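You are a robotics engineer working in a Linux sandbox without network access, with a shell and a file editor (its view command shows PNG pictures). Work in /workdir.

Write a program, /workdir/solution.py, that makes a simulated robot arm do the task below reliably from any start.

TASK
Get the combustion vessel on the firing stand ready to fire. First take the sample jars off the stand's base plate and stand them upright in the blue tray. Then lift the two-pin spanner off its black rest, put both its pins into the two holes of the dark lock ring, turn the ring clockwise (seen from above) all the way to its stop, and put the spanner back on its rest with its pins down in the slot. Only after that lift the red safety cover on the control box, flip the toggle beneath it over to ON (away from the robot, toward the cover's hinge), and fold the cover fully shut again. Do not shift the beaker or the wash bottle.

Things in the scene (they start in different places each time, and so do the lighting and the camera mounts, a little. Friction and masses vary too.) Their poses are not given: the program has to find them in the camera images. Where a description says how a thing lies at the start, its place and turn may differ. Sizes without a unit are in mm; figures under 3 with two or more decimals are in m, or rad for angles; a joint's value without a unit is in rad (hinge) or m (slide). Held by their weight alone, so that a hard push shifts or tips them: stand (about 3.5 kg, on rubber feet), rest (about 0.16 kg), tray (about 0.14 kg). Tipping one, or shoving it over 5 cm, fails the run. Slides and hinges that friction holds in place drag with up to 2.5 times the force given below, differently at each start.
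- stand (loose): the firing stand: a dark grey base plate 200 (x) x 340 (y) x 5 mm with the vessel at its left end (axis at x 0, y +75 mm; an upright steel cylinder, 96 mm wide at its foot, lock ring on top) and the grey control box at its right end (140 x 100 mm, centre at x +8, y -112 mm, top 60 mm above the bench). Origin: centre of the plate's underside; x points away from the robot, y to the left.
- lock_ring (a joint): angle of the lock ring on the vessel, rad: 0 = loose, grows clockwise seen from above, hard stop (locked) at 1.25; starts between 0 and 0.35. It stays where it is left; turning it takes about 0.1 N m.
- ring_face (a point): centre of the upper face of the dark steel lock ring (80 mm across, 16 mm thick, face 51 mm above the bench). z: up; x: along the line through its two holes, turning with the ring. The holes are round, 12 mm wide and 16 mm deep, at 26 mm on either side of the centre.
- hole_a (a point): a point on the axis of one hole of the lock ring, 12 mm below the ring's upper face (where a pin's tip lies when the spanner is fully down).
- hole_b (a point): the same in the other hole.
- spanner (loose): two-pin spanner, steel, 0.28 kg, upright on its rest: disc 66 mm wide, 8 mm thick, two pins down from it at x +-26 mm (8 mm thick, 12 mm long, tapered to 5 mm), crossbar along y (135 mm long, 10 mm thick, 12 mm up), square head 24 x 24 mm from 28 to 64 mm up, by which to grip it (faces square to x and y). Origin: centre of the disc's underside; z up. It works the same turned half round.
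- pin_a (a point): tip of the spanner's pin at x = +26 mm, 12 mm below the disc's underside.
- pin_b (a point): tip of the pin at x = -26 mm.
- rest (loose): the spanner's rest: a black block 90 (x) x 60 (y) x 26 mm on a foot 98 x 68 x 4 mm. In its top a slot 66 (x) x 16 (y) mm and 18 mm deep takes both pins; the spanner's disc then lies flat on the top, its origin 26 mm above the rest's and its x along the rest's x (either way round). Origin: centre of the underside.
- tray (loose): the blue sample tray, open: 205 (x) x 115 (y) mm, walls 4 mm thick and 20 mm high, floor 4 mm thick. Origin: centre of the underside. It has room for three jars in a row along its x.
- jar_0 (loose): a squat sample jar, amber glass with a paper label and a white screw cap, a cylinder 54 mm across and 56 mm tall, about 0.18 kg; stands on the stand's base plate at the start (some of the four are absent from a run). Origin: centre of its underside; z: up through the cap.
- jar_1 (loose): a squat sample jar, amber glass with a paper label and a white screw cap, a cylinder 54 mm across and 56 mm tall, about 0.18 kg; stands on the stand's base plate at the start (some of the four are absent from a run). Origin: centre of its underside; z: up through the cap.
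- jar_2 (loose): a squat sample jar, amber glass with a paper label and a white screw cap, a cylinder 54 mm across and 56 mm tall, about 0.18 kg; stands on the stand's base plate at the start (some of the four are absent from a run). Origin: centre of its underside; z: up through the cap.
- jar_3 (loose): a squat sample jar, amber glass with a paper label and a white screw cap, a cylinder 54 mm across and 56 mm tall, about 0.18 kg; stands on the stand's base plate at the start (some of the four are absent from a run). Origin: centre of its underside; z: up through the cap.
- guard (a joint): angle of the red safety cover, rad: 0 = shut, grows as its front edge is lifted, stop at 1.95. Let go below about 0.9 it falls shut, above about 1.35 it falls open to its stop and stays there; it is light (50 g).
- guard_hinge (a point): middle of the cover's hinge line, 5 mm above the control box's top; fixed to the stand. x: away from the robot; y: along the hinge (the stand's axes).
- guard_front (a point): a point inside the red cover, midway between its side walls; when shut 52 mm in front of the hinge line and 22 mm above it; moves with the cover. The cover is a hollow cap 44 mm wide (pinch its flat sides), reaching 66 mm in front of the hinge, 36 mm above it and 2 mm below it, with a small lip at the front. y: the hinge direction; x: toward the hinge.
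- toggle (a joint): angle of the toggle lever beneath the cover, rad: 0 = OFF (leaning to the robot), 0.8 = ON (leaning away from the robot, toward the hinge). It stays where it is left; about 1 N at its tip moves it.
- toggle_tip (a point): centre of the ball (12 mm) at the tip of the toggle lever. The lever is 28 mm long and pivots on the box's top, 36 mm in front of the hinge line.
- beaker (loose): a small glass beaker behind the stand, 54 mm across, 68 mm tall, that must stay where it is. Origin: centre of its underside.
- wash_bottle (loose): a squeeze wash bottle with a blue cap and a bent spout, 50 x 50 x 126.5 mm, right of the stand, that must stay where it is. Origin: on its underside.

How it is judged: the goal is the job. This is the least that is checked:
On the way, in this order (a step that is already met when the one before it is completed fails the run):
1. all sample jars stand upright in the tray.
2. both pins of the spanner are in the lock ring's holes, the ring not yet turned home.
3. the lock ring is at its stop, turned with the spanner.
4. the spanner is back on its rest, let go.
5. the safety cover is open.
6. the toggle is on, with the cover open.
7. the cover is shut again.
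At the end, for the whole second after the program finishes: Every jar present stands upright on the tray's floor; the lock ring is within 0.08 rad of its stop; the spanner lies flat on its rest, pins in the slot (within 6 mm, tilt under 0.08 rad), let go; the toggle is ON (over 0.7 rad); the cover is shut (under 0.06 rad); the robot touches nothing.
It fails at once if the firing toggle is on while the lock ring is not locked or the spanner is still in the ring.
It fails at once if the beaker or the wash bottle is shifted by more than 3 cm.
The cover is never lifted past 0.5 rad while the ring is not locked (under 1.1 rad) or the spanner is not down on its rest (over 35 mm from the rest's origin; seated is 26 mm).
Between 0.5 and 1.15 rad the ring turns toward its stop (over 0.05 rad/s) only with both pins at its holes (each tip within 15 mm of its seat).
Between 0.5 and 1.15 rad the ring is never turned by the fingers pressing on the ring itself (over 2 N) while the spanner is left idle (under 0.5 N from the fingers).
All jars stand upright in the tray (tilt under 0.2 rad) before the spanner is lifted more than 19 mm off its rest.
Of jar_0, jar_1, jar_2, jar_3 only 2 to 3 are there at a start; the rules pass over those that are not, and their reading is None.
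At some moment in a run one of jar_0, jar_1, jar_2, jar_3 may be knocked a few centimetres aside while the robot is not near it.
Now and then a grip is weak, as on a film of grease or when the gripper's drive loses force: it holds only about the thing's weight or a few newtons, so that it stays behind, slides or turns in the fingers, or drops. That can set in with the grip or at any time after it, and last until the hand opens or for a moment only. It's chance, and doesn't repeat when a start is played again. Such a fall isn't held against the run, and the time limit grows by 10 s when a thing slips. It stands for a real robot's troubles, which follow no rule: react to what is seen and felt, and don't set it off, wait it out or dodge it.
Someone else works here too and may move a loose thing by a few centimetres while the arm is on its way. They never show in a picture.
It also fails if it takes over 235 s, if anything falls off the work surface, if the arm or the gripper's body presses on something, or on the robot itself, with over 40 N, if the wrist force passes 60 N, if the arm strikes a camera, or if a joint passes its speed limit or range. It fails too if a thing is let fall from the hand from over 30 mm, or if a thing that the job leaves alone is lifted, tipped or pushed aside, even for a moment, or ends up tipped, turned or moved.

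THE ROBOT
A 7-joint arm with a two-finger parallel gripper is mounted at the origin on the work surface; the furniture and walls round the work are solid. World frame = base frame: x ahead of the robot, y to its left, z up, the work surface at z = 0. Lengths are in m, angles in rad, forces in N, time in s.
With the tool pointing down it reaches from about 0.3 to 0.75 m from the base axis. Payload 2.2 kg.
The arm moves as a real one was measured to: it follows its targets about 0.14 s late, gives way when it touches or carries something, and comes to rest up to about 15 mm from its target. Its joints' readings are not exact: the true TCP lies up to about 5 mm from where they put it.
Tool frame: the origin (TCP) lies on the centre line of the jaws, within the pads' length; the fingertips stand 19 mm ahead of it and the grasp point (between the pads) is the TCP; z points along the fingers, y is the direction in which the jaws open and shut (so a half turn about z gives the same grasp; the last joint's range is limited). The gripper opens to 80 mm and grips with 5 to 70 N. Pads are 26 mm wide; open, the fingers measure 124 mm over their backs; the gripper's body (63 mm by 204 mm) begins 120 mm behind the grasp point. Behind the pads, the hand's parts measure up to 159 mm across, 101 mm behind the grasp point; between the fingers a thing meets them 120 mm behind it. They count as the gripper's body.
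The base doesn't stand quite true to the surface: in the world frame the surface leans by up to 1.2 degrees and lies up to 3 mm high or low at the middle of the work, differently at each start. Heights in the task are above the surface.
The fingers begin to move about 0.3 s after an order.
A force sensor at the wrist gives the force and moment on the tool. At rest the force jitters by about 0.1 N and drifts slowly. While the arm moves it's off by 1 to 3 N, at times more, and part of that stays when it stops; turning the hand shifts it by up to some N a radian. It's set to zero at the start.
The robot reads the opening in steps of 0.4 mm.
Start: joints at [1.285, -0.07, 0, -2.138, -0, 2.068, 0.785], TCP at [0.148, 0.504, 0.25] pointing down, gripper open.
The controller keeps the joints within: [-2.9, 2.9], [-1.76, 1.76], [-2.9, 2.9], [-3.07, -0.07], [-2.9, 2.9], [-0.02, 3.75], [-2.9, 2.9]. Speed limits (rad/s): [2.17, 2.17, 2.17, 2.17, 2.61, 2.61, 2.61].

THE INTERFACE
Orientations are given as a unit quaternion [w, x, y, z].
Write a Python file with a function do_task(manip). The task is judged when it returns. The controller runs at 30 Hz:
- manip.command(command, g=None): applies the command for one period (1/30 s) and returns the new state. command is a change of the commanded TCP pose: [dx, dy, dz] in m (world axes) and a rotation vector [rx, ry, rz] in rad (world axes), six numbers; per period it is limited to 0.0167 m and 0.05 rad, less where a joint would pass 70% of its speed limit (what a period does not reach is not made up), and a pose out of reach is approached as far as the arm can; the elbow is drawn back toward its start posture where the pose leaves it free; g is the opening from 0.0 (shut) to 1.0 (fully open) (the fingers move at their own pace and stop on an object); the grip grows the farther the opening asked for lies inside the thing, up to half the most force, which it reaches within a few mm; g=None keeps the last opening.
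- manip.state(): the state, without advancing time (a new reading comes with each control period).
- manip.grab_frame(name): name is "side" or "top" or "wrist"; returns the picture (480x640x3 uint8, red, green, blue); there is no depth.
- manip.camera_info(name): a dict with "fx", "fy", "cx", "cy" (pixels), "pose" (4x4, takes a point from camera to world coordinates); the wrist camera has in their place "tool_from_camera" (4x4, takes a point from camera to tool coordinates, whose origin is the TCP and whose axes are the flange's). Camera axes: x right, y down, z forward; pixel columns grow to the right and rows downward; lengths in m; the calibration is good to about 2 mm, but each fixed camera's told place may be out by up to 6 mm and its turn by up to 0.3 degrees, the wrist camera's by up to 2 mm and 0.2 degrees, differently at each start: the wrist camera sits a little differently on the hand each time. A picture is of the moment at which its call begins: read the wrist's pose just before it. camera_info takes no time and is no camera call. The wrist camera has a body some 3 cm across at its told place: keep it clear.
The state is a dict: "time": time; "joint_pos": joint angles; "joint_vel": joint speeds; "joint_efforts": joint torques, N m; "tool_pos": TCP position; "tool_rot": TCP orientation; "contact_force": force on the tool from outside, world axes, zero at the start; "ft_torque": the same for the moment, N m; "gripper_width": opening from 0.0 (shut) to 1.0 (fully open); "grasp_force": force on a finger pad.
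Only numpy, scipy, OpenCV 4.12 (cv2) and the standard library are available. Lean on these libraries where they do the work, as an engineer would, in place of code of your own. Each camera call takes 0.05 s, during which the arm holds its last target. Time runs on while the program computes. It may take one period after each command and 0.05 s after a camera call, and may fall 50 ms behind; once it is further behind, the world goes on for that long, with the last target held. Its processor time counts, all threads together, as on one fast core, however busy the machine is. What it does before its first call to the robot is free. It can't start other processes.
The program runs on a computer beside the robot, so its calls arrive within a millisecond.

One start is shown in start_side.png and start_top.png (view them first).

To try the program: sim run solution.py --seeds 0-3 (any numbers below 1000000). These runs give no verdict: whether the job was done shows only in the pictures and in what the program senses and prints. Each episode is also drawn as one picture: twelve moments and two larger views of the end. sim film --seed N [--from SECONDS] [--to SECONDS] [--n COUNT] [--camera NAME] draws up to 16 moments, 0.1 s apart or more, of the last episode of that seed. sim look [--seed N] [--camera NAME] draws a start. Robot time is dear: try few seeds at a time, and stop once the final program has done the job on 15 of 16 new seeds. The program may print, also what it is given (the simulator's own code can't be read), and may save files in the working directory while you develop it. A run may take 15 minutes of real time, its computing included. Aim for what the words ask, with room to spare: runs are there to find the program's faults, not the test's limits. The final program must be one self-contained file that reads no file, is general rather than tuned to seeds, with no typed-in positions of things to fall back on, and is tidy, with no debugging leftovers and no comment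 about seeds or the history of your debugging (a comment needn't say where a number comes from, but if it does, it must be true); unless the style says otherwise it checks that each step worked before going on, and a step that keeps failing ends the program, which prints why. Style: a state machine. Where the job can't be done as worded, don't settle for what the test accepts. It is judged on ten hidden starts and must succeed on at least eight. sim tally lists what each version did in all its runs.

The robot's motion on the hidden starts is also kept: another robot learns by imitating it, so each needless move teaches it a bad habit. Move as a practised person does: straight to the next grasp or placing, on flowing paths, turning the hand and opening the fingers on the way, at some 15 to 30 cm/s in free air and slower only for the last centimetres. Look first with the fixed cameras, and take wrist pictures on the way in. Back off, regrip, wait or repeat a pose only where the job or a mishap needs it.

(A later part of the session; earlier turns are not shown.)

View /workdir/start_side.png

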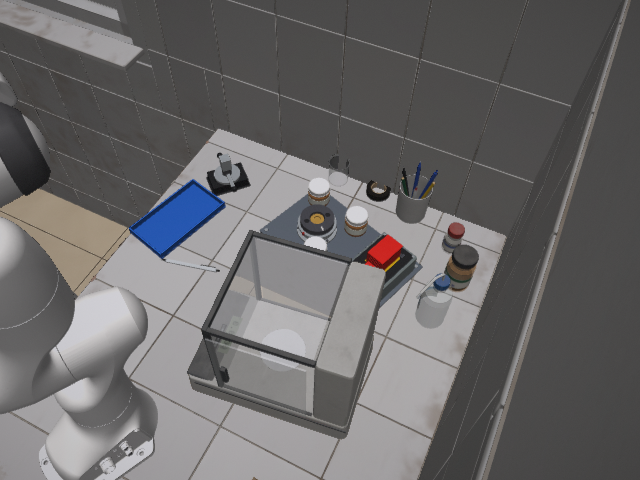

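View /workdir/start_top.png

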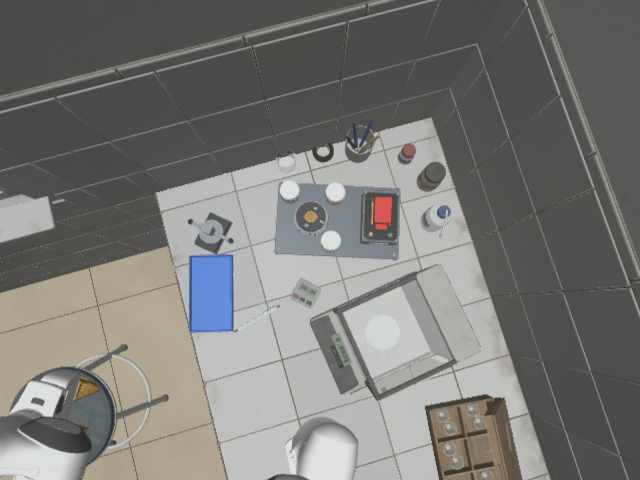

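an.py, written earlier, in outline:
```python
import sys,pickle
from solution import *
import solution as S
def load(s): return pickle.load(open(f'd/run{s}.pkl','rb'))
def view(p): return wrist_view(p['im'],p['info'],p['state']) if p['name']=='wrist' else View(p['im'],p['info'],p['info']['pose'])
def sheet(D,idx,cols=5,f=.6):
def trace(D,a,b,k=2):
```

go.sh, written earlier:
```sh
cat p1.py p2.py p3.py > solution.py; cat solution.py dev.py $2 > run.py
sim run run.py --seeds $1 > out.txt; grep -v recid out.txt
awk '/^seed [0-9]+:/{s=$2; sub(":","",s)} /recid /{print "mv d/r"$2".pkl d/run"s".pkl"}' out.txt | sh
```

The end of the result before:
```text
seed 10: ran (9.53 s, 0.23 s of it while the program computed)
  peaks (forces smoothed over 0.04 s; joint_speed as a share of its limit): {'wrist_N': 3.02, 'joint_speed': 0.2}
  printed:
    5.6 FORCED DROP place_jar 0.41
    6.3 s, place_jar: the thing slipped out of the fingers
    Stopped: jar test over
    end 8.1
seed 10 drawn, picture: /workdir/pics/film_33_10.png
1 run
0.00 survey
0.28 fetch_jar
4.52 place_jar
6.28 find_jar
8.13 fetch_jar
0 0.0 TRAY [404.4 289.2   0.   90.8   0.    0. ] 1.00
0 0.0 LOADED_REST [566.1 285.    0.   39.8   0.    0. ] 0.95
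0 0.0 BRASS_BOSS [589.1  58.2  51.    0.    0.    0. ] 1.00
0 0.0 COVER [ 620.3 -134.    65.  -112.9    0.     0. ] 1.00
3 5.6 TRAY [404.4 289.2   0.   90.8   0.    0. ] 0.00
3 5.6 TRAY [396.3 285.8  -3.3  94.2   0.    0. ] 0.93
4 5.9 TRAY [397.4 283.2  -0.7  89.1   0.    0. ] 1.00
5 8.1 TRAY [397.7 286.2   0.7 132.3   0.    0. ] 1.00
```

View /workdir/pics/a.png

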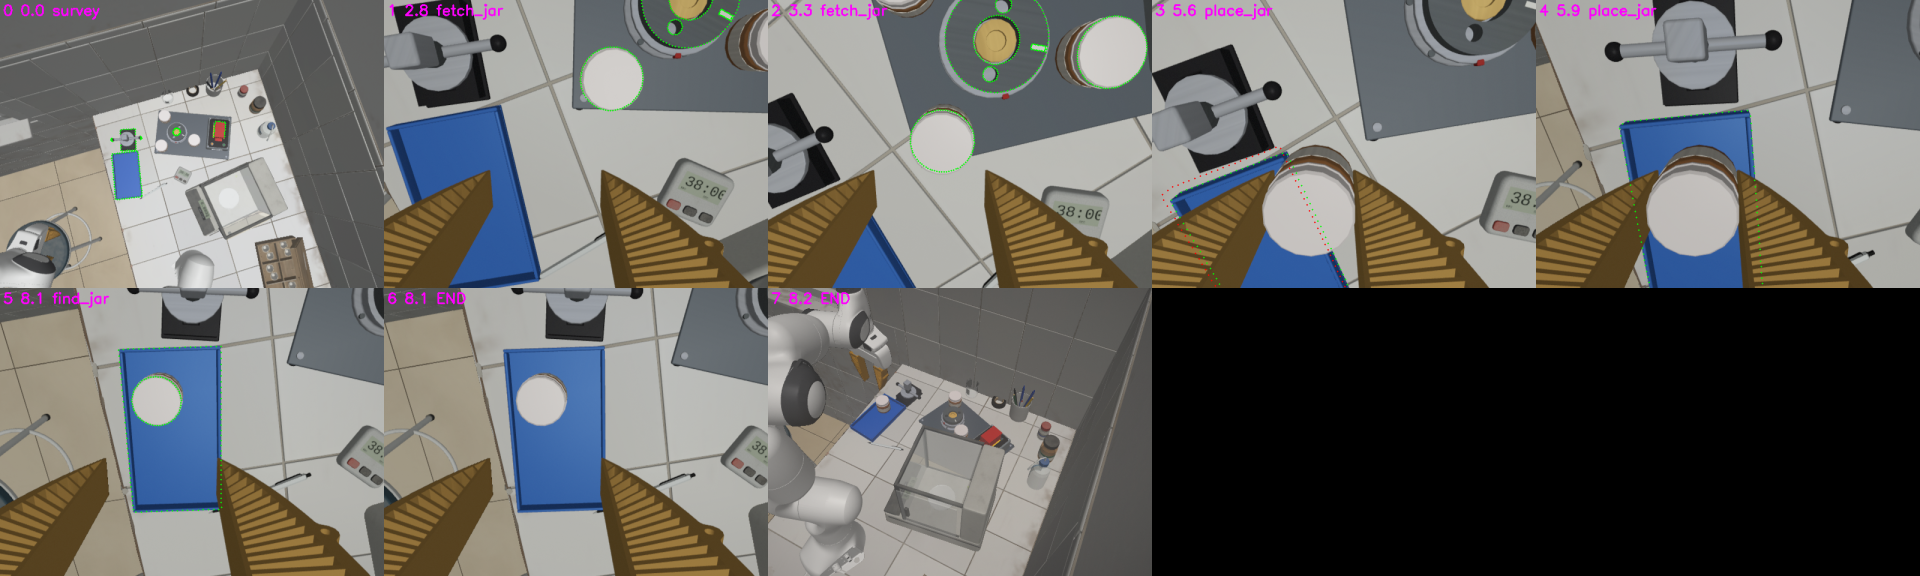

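```bash
cd /workdir && cat > hl.py <<'EOF'
# test only: lay the first jar on its side in the tray
_pj=Job.place_jar;_done=[]
def _place(self):
    if _done: return _pj(self)
    _done.append(1);a=self.arm;t=self.scene.tray
    self.set_off(pose(*t[:2],0,t[YAW]+0.3),0.13,0.05);a.run()
    a.move(pose(*t[:2],0.05,t[YAW]+0.3,-1.0));a.run(grace=.2);self.let_go(.08);a.run(grace=.4)
    a.move(pose(*t[:2],0.13,t[YAW],0));a.run()
    raise Mishap('TEST laid down',self.find_jar)
Job.place_jar=_place
def HOOK(r,g):
    if r.job.scene and r.job.scene.placed: raise Failure('test over')
    return g
EOF
sh go.sh 10 hl.py; python3 an.py 10 | grep -v -e CAP -e RING;  python3 -c "
from an import *
D=load(10);t=[e[0] for e in D['ev'] if e[1]=='right_jar'][0];trace(D,t+2.5,t+10,4)"
```

View /workdir/pics/a.png

```text
seed 10: ran (12.67 s, 0.3 s of it while the program computed)
  peaks (forces smoothed over 0.04 s; joint_speed as a share of its limit): {'wrist_N': 3.19, 'joint_speed': 0.71}
  printed:
    10.1 s, place_jar: TEST laid down
    Stopped: test over
    end 11.3
seed 10 drawn, picture: /workdir/pics/film_34_10.png
1 run
0.00 survey
0.30 fetch_jar
4.58 place_jar
10.08 find_jar
11.27 fetch_jar
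0 0.0 TRAY [404.4 289.2   0.   90.8   0.    0. ] 1.00
0 0.0 LOADED_REST [566.1 285.    0.   39.8   0.    0. ] 0.95
0 0.0 BRASS_BOSS [589.1  58.2  51.    0.    0.    0. ] 1.00
0 0.0 COVER [ 620.3 -134.    65.  -112.9    0.     0. ] 1.00
3 11.2 TRAY [404.4 289.2   0.   90.8   0.    0. ] 0.00
3 11.2 TRAY [397.6 281.7  -0.2  93.3   0.    0. ] 1.00
Traceback (most recent call last):
  File "<string>", line 3, in <module>
    D=load(10);t=[e[0] for e in D['ev'] if e[1]=='right_jar'][0];trace(D,t+2.5,t+10,4)
                 ~~~~~~~~~~~~~~~~~~~~~~~~~~~~~~~~~~~~~~~~~~~~^^^
IndexError: list index out of range
```

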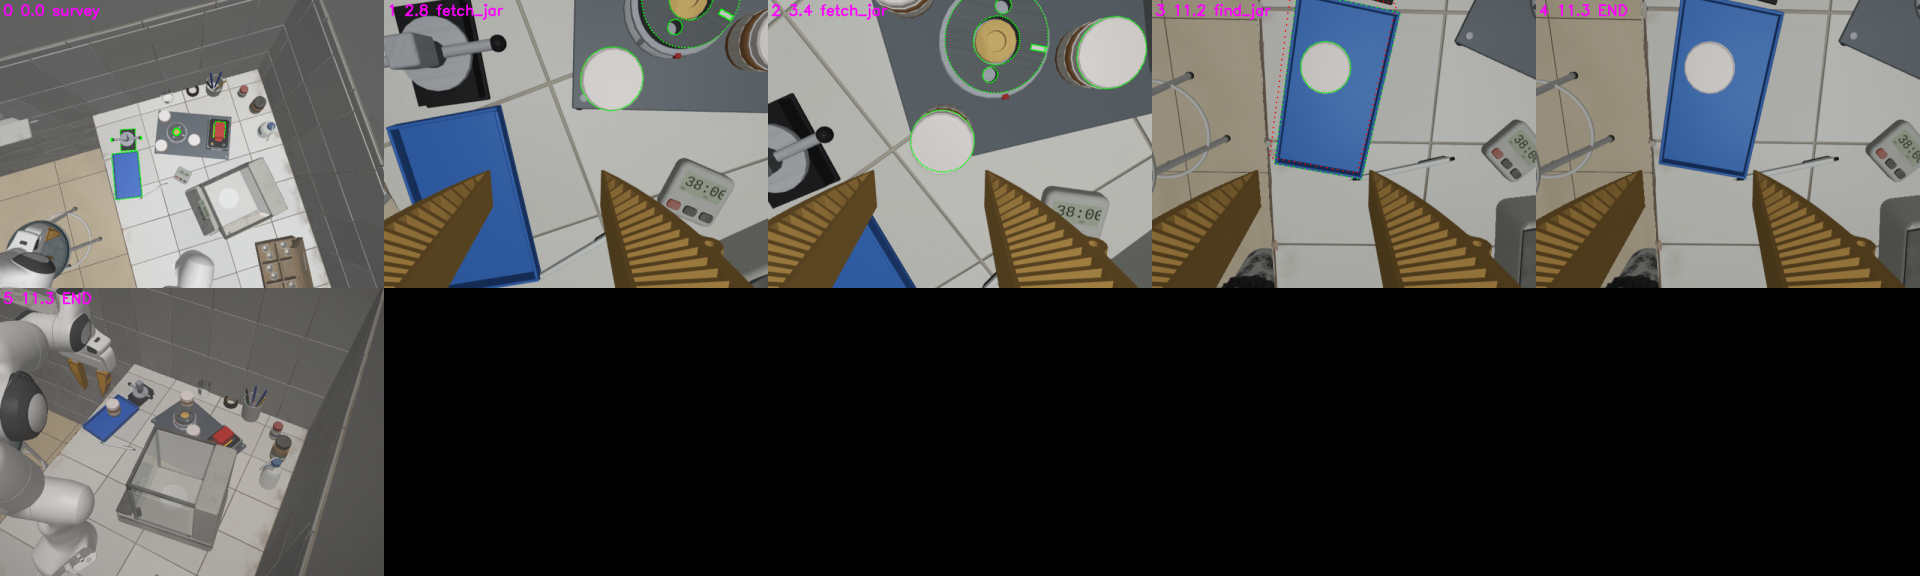

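```bash
cd /workdir && python3 -c "
from an import *
D=load(10);trace(D,7.4,9,6)"; sed -i 's/a.move(pose(\*t\[:2\],0.05,t\[YAW\]+0.3,-1.0))/a.move(pose(*t[:2],0.085,t[YAW]+0.3,1.1),at_least=2.5)/' hl.py;  sh go.sh 10 hl.py; python3 an.py 10 | grep -v -e CAP -e RING;  python3 -c "
from an import *
D=load(10);t=[e[0] for e in D['ev'] if e[1]=='right_jar'][0];trace(D,t+2.5,t+10,4)"
```

View /workdir/pics/a.png

```text
7.42 place_ja 0 [ 393.9  280.2  100.1  402.9 -462.7  -45. ] [  10.5    9.1  -45.7  -12.2 -482.5   45. ] [ 0.1  0.  -1.5] -0.02 w51.2 g44.0 F35.0
7.62 place_ja 0 [ 392.4  284.2   97.9  406.9 -515.1  -46.9] [  12.1    5.   -47.8  -16.1 -484.3   46.9] [-0.1  0.2 -1. ] 0.02 w51.2 g44.0 F35.0
7.82 place_ja 0 [ 392.9  287.5   90.7  395.7 -543.1  -29.4] [  11.5    1.8  -40.7   -4.9 -456.9   29.4] [ 0.1 -0.2 -2.2] -0.00 w51.2 g44.0 F35.0
8.02 place_ja 0 [ 394.3  289.4   90.8  406.8 -545.6  -32.9] [  10.1   -0.1  -40.8  -16.1 -454.4   32.9] [-0.1 -0.4 -1.9] -0.00 w51.2 g80.0 F35.0
8.22 place_ja 0 [ 394.4  289.    90.8  412.9 -546.3  -36.2] [  10.     0.3  -40.8  -22.1 -453.7   36.2] [-0.6 -0.1 -0.1] 0.00 w54.7 g80.0 F0.0
8.42 place_ja 0 [ 396.3  288.9   91.9  417.  -550.7  -38.7] [   8.1    0.4  -41.9  -26.3 -449.3   38.7] [0.  0.1 0.1] 0.02 w73.4 g80.0 F0.0
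8.62 place_ja 0 [ 396.4  288.6   91.9  416.8 -550.9  -38.8] [   8.     0.6  -41.9  -26.  -449.1   38.8] [0.1 0.1 0.1] 0.01 w79.7 g80.0 F0.0
8.82 place_ja 0 [ 396.4  289.1   92.2  412.3 -549.6  -34.8] [   8.     0.1  -40.1  -29.2 -424.7   34.8] [-1.  -0.7 -1.1] -0.00 w80.1 g80.0 F0.0
seed 10: stopped at 8.37 s: the arm or the gripper's body pressed on something with over 40 N (arm wrist2 on wall_x0_c0) (8.37 s, 0.27 s of it while the program computed)
  peaks (forces smoothed over 0.04 s; joint_speed as a share of its limit): {'wrist_N': 6.25, 'joint_speed': 0.47}
seed 10 drawn, picture: /workdir/pics/film_35_10.png
1 run
0.00 survey
0.30 fetch_jar
4.58 place_jar
10.08 find_jar
11.27 fetch_jar
0 0.0 TRAY [404.4 289.2   0.   90.8   0.    0. ] 1.00
0 0.0 LOADED_REST [566.1 285.    0.   39.8   0.    0. ] 0.95
0 0.0 BRASS_BOSS [589.1  58.2  51.    0.    0.    0. ] 1.00
0 0.0 COVER [ 620.3 -134.    65.  -112.9    0.     0. ] 1.00
3 11.2 TRAY [404.4 289.2   0.   90.8   0.    0. ] 0.00
3 11.2 TRAY [397.6 281.7  -0.2  93.3   0.    0. ] 1.00
Traceback (most recent call last):
  File "<string>", line 3, in <module>
    D=load(10);t=[e[0] for e in D['ev'] if e[1]=='right_jar'][0];trace(D,t+2.5,t+10,4)
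                 ~~~~~~~~~~~~~~~~~~~~~~~~~~~~~~~~~~~~~~~~~~~~^^^
IndexError: list index out of range
```

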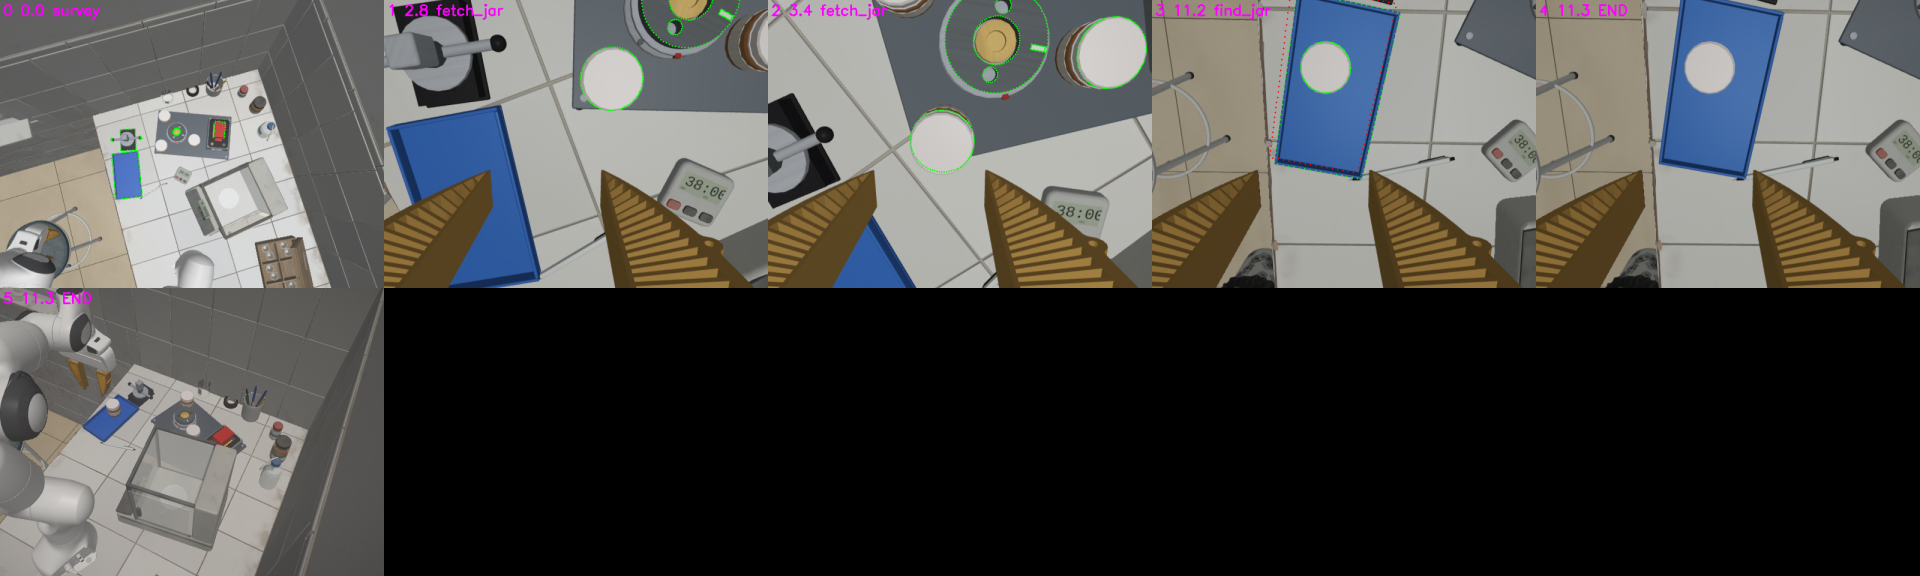

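```bash
cd /workdir && sed -i 's/t\[YAW\]+0.3/1.7/g; s/0.085,1.7,1.1/0.06,1.7,1.05/; s/a.move(pose(\*t\[:2\],0.13,t\[YAW\],0))/a.move(pose(*t[:2],0.13,1.0,0))/' hl.py;  sh go.sh 10 hl.py; python3 an.py 10 | grep -v -e CAP -e RING;  python3 -c "
from an import *
D=load(10);t=[e[0] for e in D['ev'] if e[1]=='right_jar'][0];trace(D,t+2.5,t+11,4)"
```

View /workdir/pics/a.png

```text
seed 10: ran (70.82 s, 1.23 s of it while the program computed)
  peaks (forces smoothed over 0.04 s; joint_speed as a share of its limit): {'wrist_N': 3.18, 'joint_speed': 0.46}
  printed:
    13.3 s, place_jar: TEST laid down
    22.3 s, right_jar: a jar had fallen over
    31.8 s, right_jar: a jar had fallen over
    41.1 s, right_jar: a jar had fallen over
    50.6 s, right_jar: a jar had fallen over
    60.0 s, right_jar: a jar had fallen over
    69.3 s, right_jar: a jar had fallen over
    Stopped: right_jar keeps failing: a jar had fallen over
    end 69.3
seed 10 drawn, picture: /workdir/pics/film_36_10.png
1 run
0.00 survey
0.28 fetch_jar
4.56 place_jar
13.32 find_jar
14.85 right_jar
21.92 touch 8.3 mm above target; off [ 0.   0.   0.  -5.2 -9.9  2.3]
22.32 find_jar
24.30 right_jar
31.38 touch 7.2 mm above target; off [ 0.   0.   0.   1.7  2.1 -3.1]
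31.78 find_jar
33.76 right_jar
40.71 touch 9.8 mm above target; off [ 0.   0.   0.   2.3  1.6 -4. ]
41.11 find_jar
43.17 right_jar
50.20 touch 8.3 mm above target; off [ 0.   0.   0.   3.5  1.8 -4.9]
50.60 find_jar
52.55 right_jar
59.57 touch 8.2 mm above target; off [ 0.   0.   0.   3.8  1.8 -4.5]
59.97 find_jar
61.94 right_jar
68.94 touch 9.8 mm above target; off [ 0.   0.   0.   4.9  1.1 -5.9]
0 0.0 TRAY [404.4 289.2   0.   90.8   0.    0. ] 1.00
0 0.0 LOADED_REST [566.1 285.    0.   39.8   0.    0. ] 0.95
0 0.0 BRASS_BOSS [589.1  58.2  51.    0.    0.    0. ] 1.00
0 0.0 COVER [ 620.3 -134.    65.  -112.9    0.     0. ] 1.00
3 14.7 TRAY [404.4 289.2   0.   90.8   0.    0. ] 0.00
3 14.7 TRAY [397.5 280.8  -0.7  93.9   0.    0. ] 1.00
3 14.7 FALLEN_JAR [ 399.5  290.3   26.7 1685.3    0.     0. ] 0.95
3 14.7 FALLEN_JAR [  401.8   270.8    26.7 -1449.7     0.      0. ] 0.49
4 15.8 FALLEN_JAR [ 399.4  290.9   26.7 1683.1    0.     0. ] 0.93
4 15.8 FALLEN_JAR [  401.2   272.5    26.7 -1445.3     0.      0. ] 0.36
5 16.7 FALLEN_JAR [ 400.9  286.9   26.7 1692.3    0.     0. ] 0.41
5 16.7 FALLEN_JAR [ 401.2  286.9   26.7 1701.     0.     0. ] 0.37
6 24.1 TRAY [397.6 280.6  -0.6  92.6   0.    0. ] 0.99
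6 24.1 FALLEN_JAR [ 401.1  278.9   26.7 1703.8    0.     0. ] 0.91
6 24.1 FALLEN_JAR [  402.6   262.1    26.7 -1517.6     0.      0. ] 0.26
7 25.3 FALLEN_JAR [ 400.8  279.9   26.7 1690.5    0.     0. ] 0.95
7 25.3 FALLEN_JAR [  403.    260.8    26.7 -1460.5     0.      0. ] 0.53
8 26.3 FALLEN_JAR [ 402.6  276.    26.7 1703.     0.     0. ] 0.41
8 26.3 FALLEN_JAR [ 403.1  276.    26.7 1713.4    0.     0. ] 0.38
9 33.6 TRAY [397.4 280.9  -0.6  93.9   0.    0. ] 1.00
9 33.6 FALLEN_JAR [ 403.   263.9   26.7 1719.6    0.     0. ] 0.86
9 33.6 FALLEN_JAR [  405.2   248.1    26.7 -1465.5     0.      0. ] 0.42
10 34.8 FALLEN_JAR [ 402.6  265.1   26.7 1708.7    0.     0. ] 0.95
10 34.8 FALLEN_JAR [  404.9   245.9    26.7 -1448.7     0.      0. ] 0.51
11 35.8 FALLEN_JAR [ 405.   261.1   26.7 1733.7    0.     0. ] 0.38
11 35.8 FALLEN_JAR [ 405.2  261.1   26.7 1739.2    0.     0. ] 0.38
12 43.0 TRAY [400.6 275.3  -0.7 103.    0.    0. ] 1.00
12 43.0 FALLEN_JAR [ 402.6  258.3   26.7 1675.7    0.     0. ] 0.85
12 43.0 FALLEN_JAR [  404.2   239.9    26.7 -1482.2     0.      0. ] 0.21
13 44.2 FALLEN_JAR [ 401.9  259.1   26.7 1662.4    0.     0. ] 0.93
13 44.2 FALLEN_JAR [  403.6   240.4    26.7 -1475.1     0.      0. ] 0.35
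14 45.1 FALLEN_JAR [ 403.5  255.    26.7 1667.2    0.     0. ] 0.36
14 45.1 FALLEN_JAR [ 404.7  255.1   26.7 1695.     0.     0. ] 0.39
15 52.4 TRAY [402.9 271.2  -0.8 110.2   0.    0. ] 1.00
15 52.4 FALLEN_JAR [ 402.9  253.9   26.7 1691.5    0.     0. ] 0.90
15 52.4 FALLEN_JAR [  404.9   234.5    26.7 -1458.7     0.      0. ] 0.37
16 53.5 FALLEN_JAR [ 402.3  254.8   26.7 1684.4    0.     0. ] 0.89
16 53.5 FALLEN_JAR [  404.4   236.     26.7 -1462.5     0.      0. ] 0.36
17 54.5 FALLEN_JAR [ 404.5  250.9   26.7 1698.7    0.     0. ] 0.38
17 54.5 FALLEN_JAR [ 404.8  250.9   26.7 1704.     0.     0. ] 0.38
18 61.8 TRAY [404.9 267.4  -0.8 123.8   0.    0. ] 1.00
18 61.8 FALLEN_JAR [ 403.5  250.1   26.7 1694.6    0.     0. ] 0.90
18 61.8 FALLEN_JAR [  405.6   230.8    26.7 -1464.1     0.      0. ] 0.35
19 62.9 FALLEN_JAR [ 403.1  251.    26.7 1688.2    0.     0. ] 0.87
19 62.9 FALLEN_JAR [  405.2   232.1    26.7 -1451.2     0.      0. ] 0.35
20 63.9 FALLEN_JAR [ 405.1  247.    26.7 1700.8    0.     0. ] 0.36
20 63.9 FALLEN_JAR [ 405.   246.9   26.7 1701.8    0.     0. ] 0.37
17.35 right_ja 0 [ 398.1  312.6   73.  1688.9    1.4    1. ] [ -0.1  -1.8 -15.9   3.4  -1.4  -1. ] [-0.1 -0.3  0.3] -0.01 w72.2 g72.0 F0.0
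17.48 right_ja 0 [ 397.   311.4   60.4 1691.9   -0.2   -0.4] [  0.9  -0.7 -16.5   0.4   0.2   0.4] [ 0.2 -0.2  0.3] 0.00 w72.2 g72.0 F0.0
17.62 right_ja 0 [ 397.7  310.3   47.5 1692.5   -0.1   -1. ] [  0.2   0.4 -10.3  -0.2   0.1   1. ] [-0.2 -0.3 -0.5] -0.01 w72.2 g53.0 F0.0
17.75 right_ja 0 [ 397.3  309.    37.1 1691.9    2.9    1.7] [ 0.6  1.7 -0.4  0.3 -2.9 -1.7] [-0.  -0.7 -0.3] -0.01 w72.2 g53.0 F0.0
17.88 right_ja 0 [ 396.8  309.9   34.9 1692.7    2.     2.1] [ 1.2  0.8  1.8 -0.4 -2.  -2.1] [-0.3 -0.2 -0.3] -0.00 w71.0 g53.0 F0.0
18.02 right_ja 0 [ 398.6  311.4   36.3 1692.1   -0.7   -0.9] [-0.7 -0.7  0.4  0.2  0.7  0.9] [ 0.2 -0.   0.3] -0.00 w59.5 g53.0 F0.0
18.15 right_ja 1 [ 399.1  311.2   36.4 1691.1   -1.3   -1. ] [-1.1 -0.5  0.3  1.2  1.3  1. ] [ 0.1 -0.2 -0.4] -0.00 w53.5 g53.0 F0.4
18.28 right_ja 1 [ 399.   311.3   36.4 1691.    -1.7   -0.7] [-1.1 -0.6  0.3  1.2  1.7  0.7] [ 0.1 -0.4 -0. ] -0.02 w53.1 g53.0 F1.6
18.42 right_ja 1 [ 399.   311.3   36.4 1690.7   -2.1   -0.5] [-1.  -0.6  0.3  1.5  2.1  0.5] [ 0.1 -0.4  0.1] -0.01 w53.1 g52.9 F1.6
18.55 right_ja 1 [ 399.   311.3   36.4 1690.6   -2.4   -0.2] [-1.  -0.6  0.3  1.7  2.4  0.2] [ 0.1 -0.4  0.2] -0.02 w53.1 g52.9 F1.8
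18.68 right_ja 1 [ 399.   311.3   36.4 1690.4   -2.8    0. ] [-1.  -0.6  0.3  1.9  2.8 -0. ] [ 0.2 -0.4  0.2] -0.01 w53.1 g52.9 F1.9
18.82 right_ja 1 [ 398.9  311.4   36.4 1690.2   -3.2    0.2] [-1.  -0.6  0.4  2.   3.2 -0.2] [ 0.1 -0.4  0.5] -0.02 w53.1 g52.9 F2.0
18.95 right_ja 1 [ 398.9  311.4   36.4 1690.1   -3.5    0.4] [-0.9 -0.9  0.8  2.2  3.5 -0.4] [ 0.1 -0.5  0.6] -0.01 w52.7 g52.8 F2.1
19.08 right_ja 1 [ 399.   311.4   36.4 1689.8   -3.8    0.6] [-0.8 -2.1  3.4  2.5  3.8 -0.6] [-0.2 -0.3  0.3] -0.01 w52.7 g52.8 F2.2
19.22 right_ja 1 [ 399.4  311.2   36.7 1689.2   -4.4    0.2] [-0.9 -4.3  7.9  3.1  4.4 -0.2] [-0.5 -0.2 -1.4] -0.00 w52.7 g52.8 F2.2
19.35 right_ja 1 [ 400.8  309.9   39.3 1688.7   -5.4   -0.6] [-2.  -6.4 12.1  3.5  5.4  0.6] [-0.3  0.2 -2.1] 0.00 w52.7 g52.8 F2.3
19.48 right_ja 1 [ 402.1  307.5   46.1 1688.    -5.7    1.3] [-2.8 -7.8 13.3  4.3  5.7 -1.3] [-0.  -0.3 -1.3] -0.02 w52.7 g52.8 F2.3
19.62 right_ja 1 [ 403.8  304.9   55.1 1687.6   -7.5    1.2] [-4.  -9.3 12.6  4.7  7.5 -1.2] [ 0.  -0.1 -1.5] -0.01 w52.7 g52.8 F2.5
19.75 right_ja 1 [ 403.9  301.1   63.1 1687.1   -8.7    2.2] [-3.7 -9.  12.   5.2  8.7 -2.2] [-0.1  0.  -2.1] -0.01 w52.7 g52.8 F2.5
19.88 right_ja 1 [ 404.   297.5   70.9 1686.5   -9.8    3.3] [-3.4 -8.3  9.9  5.7  9.8 -3.3] [ 0.3 -0.4 -1.4] -0.01 w52.7 g52.8 F2.6
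20.02 right_ja 1 [ 404.3  294.8   77.4 1686.   -11.4    3. ] [-3.5 -7.3  7.1  6.2 11.4 -3. ] [-0.3 -0.9 -1.6] -0.00 w52.7 g52.8 F2.6
20.15 right_ja 1 [ 404.2  292.8   81.3 1685.7  -12.2    3.1] [-3.3 -5.9  4.5  6.6 12.2 -3.1] [-0.1 -0.1 -1.9] 0.01 w52.7 g52.8 F2.6
20.28 right_ja 1 [ 404.1  292.    82.9 1685.4  -12.5    3.2] [-3.3 -5.1  2.9  6.8 12.5 -3.2] [ 0.1 -0.1 -1.6] -0.01 w52.7 g52.8 F2.6
20.42 right_ja 1 [ 404.   291.8   82.9 1685.4  -12.4    3.4] [-3.2 -4.9  2.9  6.8 12.4 -3.4] [-0.1 -0.2 -1.8] -0.01 w52.7 g52.8 F2.6
20.55 right_ja 1 [ 404.   291.7   82.8 1685.3  -12.3    3.6] [-3.1 -4.8  2.8  6.9 12.3 -3.6] [ 0.  -0.1 -1.7] 0.00 w52.7 g52.8 F2.5
20.68 right_ja 1 [ 404.   291.6   82.8 1685.2  -12.2    3.7] [-3.1 -4.7  1.9  7.1 12.2 -3.7] [-0.1 -0.1 -1.7] -0.02 w52.7 g52.8 F2.5
20.82 right_ja 1 [ 403.7  291.3   82.5 1685.   -11.9    4.4] [-2.8 -4.4  0.2  7.3 11.9 -4.4] [-0.  -0.2 -1.7] -0.01 w52.7 g52.8 F2.5
20.95 right_ja 1 [ 402.8  290.7   81.7 1685.1  -11.     6.1] [-1.9 -3.8 -2.3  7.2 11.  -6.1] [ 0.1 -0.  -1.9] -0.00 w52.7 g52.8 F2.5
21.08 right_ja 1 [ 401.5  289.8   80.5 1685.2  -10.1    8. ] [-0.7 -2.9 -5.3  7.  10.1 -8. ] [-0.  -0.1 -1.3] -0.01 w52.7 g52.8 F2.5
21.22 right_ja 1 [ 401.2  289.4   78.  1685.4  -11.1    5.7] [-0.3 -2.6 -7.6  6.9 11.1 -5.7] [-0.1 -0.4 -1.3] -0.01 w52.7 g52.8 F2.5
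21.35 right_ja 1 [ 400.9  289.1   72.7 1685.6  -10.4    5.7] [ 0.  -2.2 -7.6  6.7 10.4 -5.7] [-0.2 -0.1 -1.3] 0.01 w52.7 g52.8 F2.5
21.48 right_ja 1 [ 401.   289.1   67.1 1685.8   -9.3    6.1] [-0.2 -2.2 -7.2  6.4  9.3 -6.1] [ 0.2 -0.1 -1.9] -0.01 w52.7 g52.8 F2.5
21.62 right_ja 1 [ 401.3  289.1   61.9 1686.1   -8.8    5.8] [-0.4 -2.3 -6.8  6.2  8.8 -5.8] [-0.2  0.1 -1.7] -0.01 w52.7 g52.8 F2.5
21.75 right_ja 1 [ 401.3  289.1   57.1 1686.4   -8.4    5.6] [-0.5 -2.2 -5.9  5.9  8.4 -5.6] [-0.1  0.2 -1.4] -0.02 w52.7 g52.8 F2.5
21.88 right_ja 1 [ 402.   289.9   54.4 1686.9   -9.6    2.9] [-1.1 -3.  -6.2  5.3  9.6 -2.9] [-0.3  0.   0.9] -0.01 w52.7 g52.8 F2.5
22.02 right_ja 1 [ 401.9  290.6   53.4 1688.1  -10.3    1.8] [ 0.1 -0.5  0.7  4.2 10.3 -1.8] [-0.  -0.7 -0.4] -0.02 w52.7 g72.0 F2.4
22.15 right_ja 1 [ 401.9  291.7   53.8 1689.8  -11.     1. ] [ 0.2 -1.7  0.3  2.5 11.  -1. ] [-0.  -0.4 -0.3] -0.01 w52.7 g72.0 F2.4
22.28 right_ja 1 [ 402.   291.6   53.8 1689.6  -11.1    1. ] [ 0.1 -1.6  0.3  2.7 11.1 -1. ] [ 0.1 -0.3  0. ] -0.01 w56.3 g72.0 F0.0
22.42 find_jar 1 [ 402.2  291.6   53.9 1689.2  -11.2    0.8] [-0.2 -1.5  0.2  3.1 11.2 -0.8] [ 0.1 -0.3  0.1] 0.00 w68.2 g72.0 F0.0
22.55 find_jar 1 [ 402.5  291.9   54.1 1689.4  -11.7    0.2] [-0.4 -1.9  8.1  2.9 11.7 -0.2] [-0.1 -0.5 -0.5] -0.01 w71.8 g72.0 F0.0
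22.68 find_jar 1 [ 403.3  292.9   57.3 1689.9  -11.3    2. ] [-1.2 -2.9 25.4  2.4 11.3 -2. ] [-0.  -0.5 -1.5] -0.01 w72.2 g72.0 F0.0
22.82 find_jar 0 [ 404.1  293.9   73.7 1689.7  -10.1    8.9] [-2.1 -4.  39.6 -2.6 10.1 -8.9] [ 0.4  0.5 -1.6] -0.02 w72.2 g72.0 F0.0
22.95 find_jar 0 [ 404.4  294.   105.  1688.   -12.9    8.3] [ -4.   -6.   42.7 -50.4  12.9  -8.3] [ 0.8 -0.1 -0.2] 0.01 w72.2 g72.0 F0.0
23.08 find_jar 0 [ 401.2  289.9  141.1 1643.6  -11.3    4.1] [  -4.2   -5.8   37.7 -111.2   11.3   -4.1] [ 0.6 -0.2  1.4] 0.03 w72.2 g72.0 F0.0
23.22 find_jar 0 [ 396.5  285.6  174.1 1547.2   -9.4    0.3] [  -4.1   -7.1   26.3 -162.5    9.4   -0.3] [-0.6 -0.4  0.9] 0.02 w72.2 g72.0 F0.0
23.35 find_jar 0 [ 392.2  280.1  197.4 1409.9   -8.    -1.4] [  -4.9   -7.7   12.1 -189.3    8.     1.4] [ 0.2 -1.   1.5] 0.02 w72.2 g72.0 F0.0
23.48 find_jar 0 [ 388.8  274.3  209.3 1253.4   -4.3    0.5] [  -6.2   -7.6    0.7 -182.8    4.3   -0.5] [ 0.2 -0.2  0.9] -0.01 w72.2 g72.0 F0.0
23.62 find_jar 0 [ 385.7  269.6  210.6 1107.3    0.4    1.4] [  -6.6   -6.9   -0.6 -146.1   -0.4   -1.4] [ 0.6 -0.3  1. ] -0.01 w72.2 g72.0 F0.0
23.75 find_jar 0 [380.3 263.8 207.2 997.2   8.7   2.9] [ -2.9  -3.2   2.8 -90.1  -8.7  -2.9] [ 0.1  0.1 -0.3] -0.03 w72.2 g72.0 F0.0
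23.88 find_jar 0 [378.3 261.  209.  936.6   5.8   0.3] [ -1.1  -0.6   1.  -36.6  -5.8  -0.3] [ 0.4 -0.3 -0.2] -0.01 w72.2 g72.0 F0.0
24.02 find_jar 0 [376.5 259.3 211.1 912.5   1.8  -1.5] [  0.7   1.1  -1.1 -12.5  -1.8   1.5] [-0.  -0.2  0.2] -0.01 w72.2 g72.0 F0.0
24.15 find_jar 0 [375.8 258.9 210.9 904.5   1.3  -1.7] [ 1.5  1.4 -0.9 -4.5 -1.3  1.7] [ 0.  -0.1 -0.1] -0.00 w72.2 g72.0 F0.0
24.43 right_ja 0 [376.  259.1 210.7 902.5  -0.3  -2.3] [-2.6 -1.9 -0.7 -2.5  0.3  2.3] [-0.   0.1  0.1] 0.01 w72.2 g72.0 F0.0
24.57 right_ja 0 [374.3 257.9 208.7 901.9   4.   -0.9] [-10.6  -8.6   1.3  -1.9  -4.    0.9] [0.3 0.4 0.2] 0.01 w72.2 g72.0 F0.0
24.70 right_ja 0 [368.6 253.5 207.1 901.    7.5  -0.1] [-17.3 -14.3   2.9  -1.   -7.5   0.1] [0.7 0.4 0. ] 0.00 w72.2 g72.0 F0.0
24.83 right_ja 0 [357.6 244.1 209.3 897.7   2.2  -2. ] [-16.  -12.9   0.7   2.3  -2.2   2. ] [ 0.5 -0.5  0. ] 0.00 w72.2 g72.0 F0.0
24.97 right_ja 0 [345.5 234.3 212.  894.6  -6.7  -4.4] [-7.5 -6.1 -2.   5.4  6.7  4.4] [-0.1 -0.2  0.5] 0.01 w72.2 g72.0 F0.0
25.10 right_ja 0 [337.8 228.3 211.6 893.   -8.8  -4.7] [ 0.1 -0.1 -1.6  7.   8.8  4.7] [-0.5 -0.4 -0.1] 0.01 w72.2 g72.0 F0.0
25.23 right_ja 0 [336.3 227.1 210.6 892.5  -6.9  -3.9] [ 1.6  1.  -0.6  7.5  6.9  3.9] [0.1 0.1 0.1] 0.01 w72.2 g72.0 F0.0
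25.47 right_ja 0 [336.3 227.1 210.6 892.7  -6.9  -3.9] [ 2.2  1.9 -1.3 16.4  6.9  3.9] [ 0.  -0.1  0. ] -0.01 w72.2 g72.0 F0.0
25.60 right_ja 0 [336.2 227.  209.3 909.8  -3.8  -3. ] [ 6.8  7.6 -5.  57.4  3.8  3. ] [-0.1 -0.6  0. ] -0.01 w72.2 g72.0 F0.0
25.73 right_ja 0 [340.3 230.  206.4 962.8  -3.   -2.8] [ 11.3  15.4 -11.8 117.5   3.    2.8] [-0.9 -1.   0.8] -0.03 w72.2 g72.0 F0.0
```

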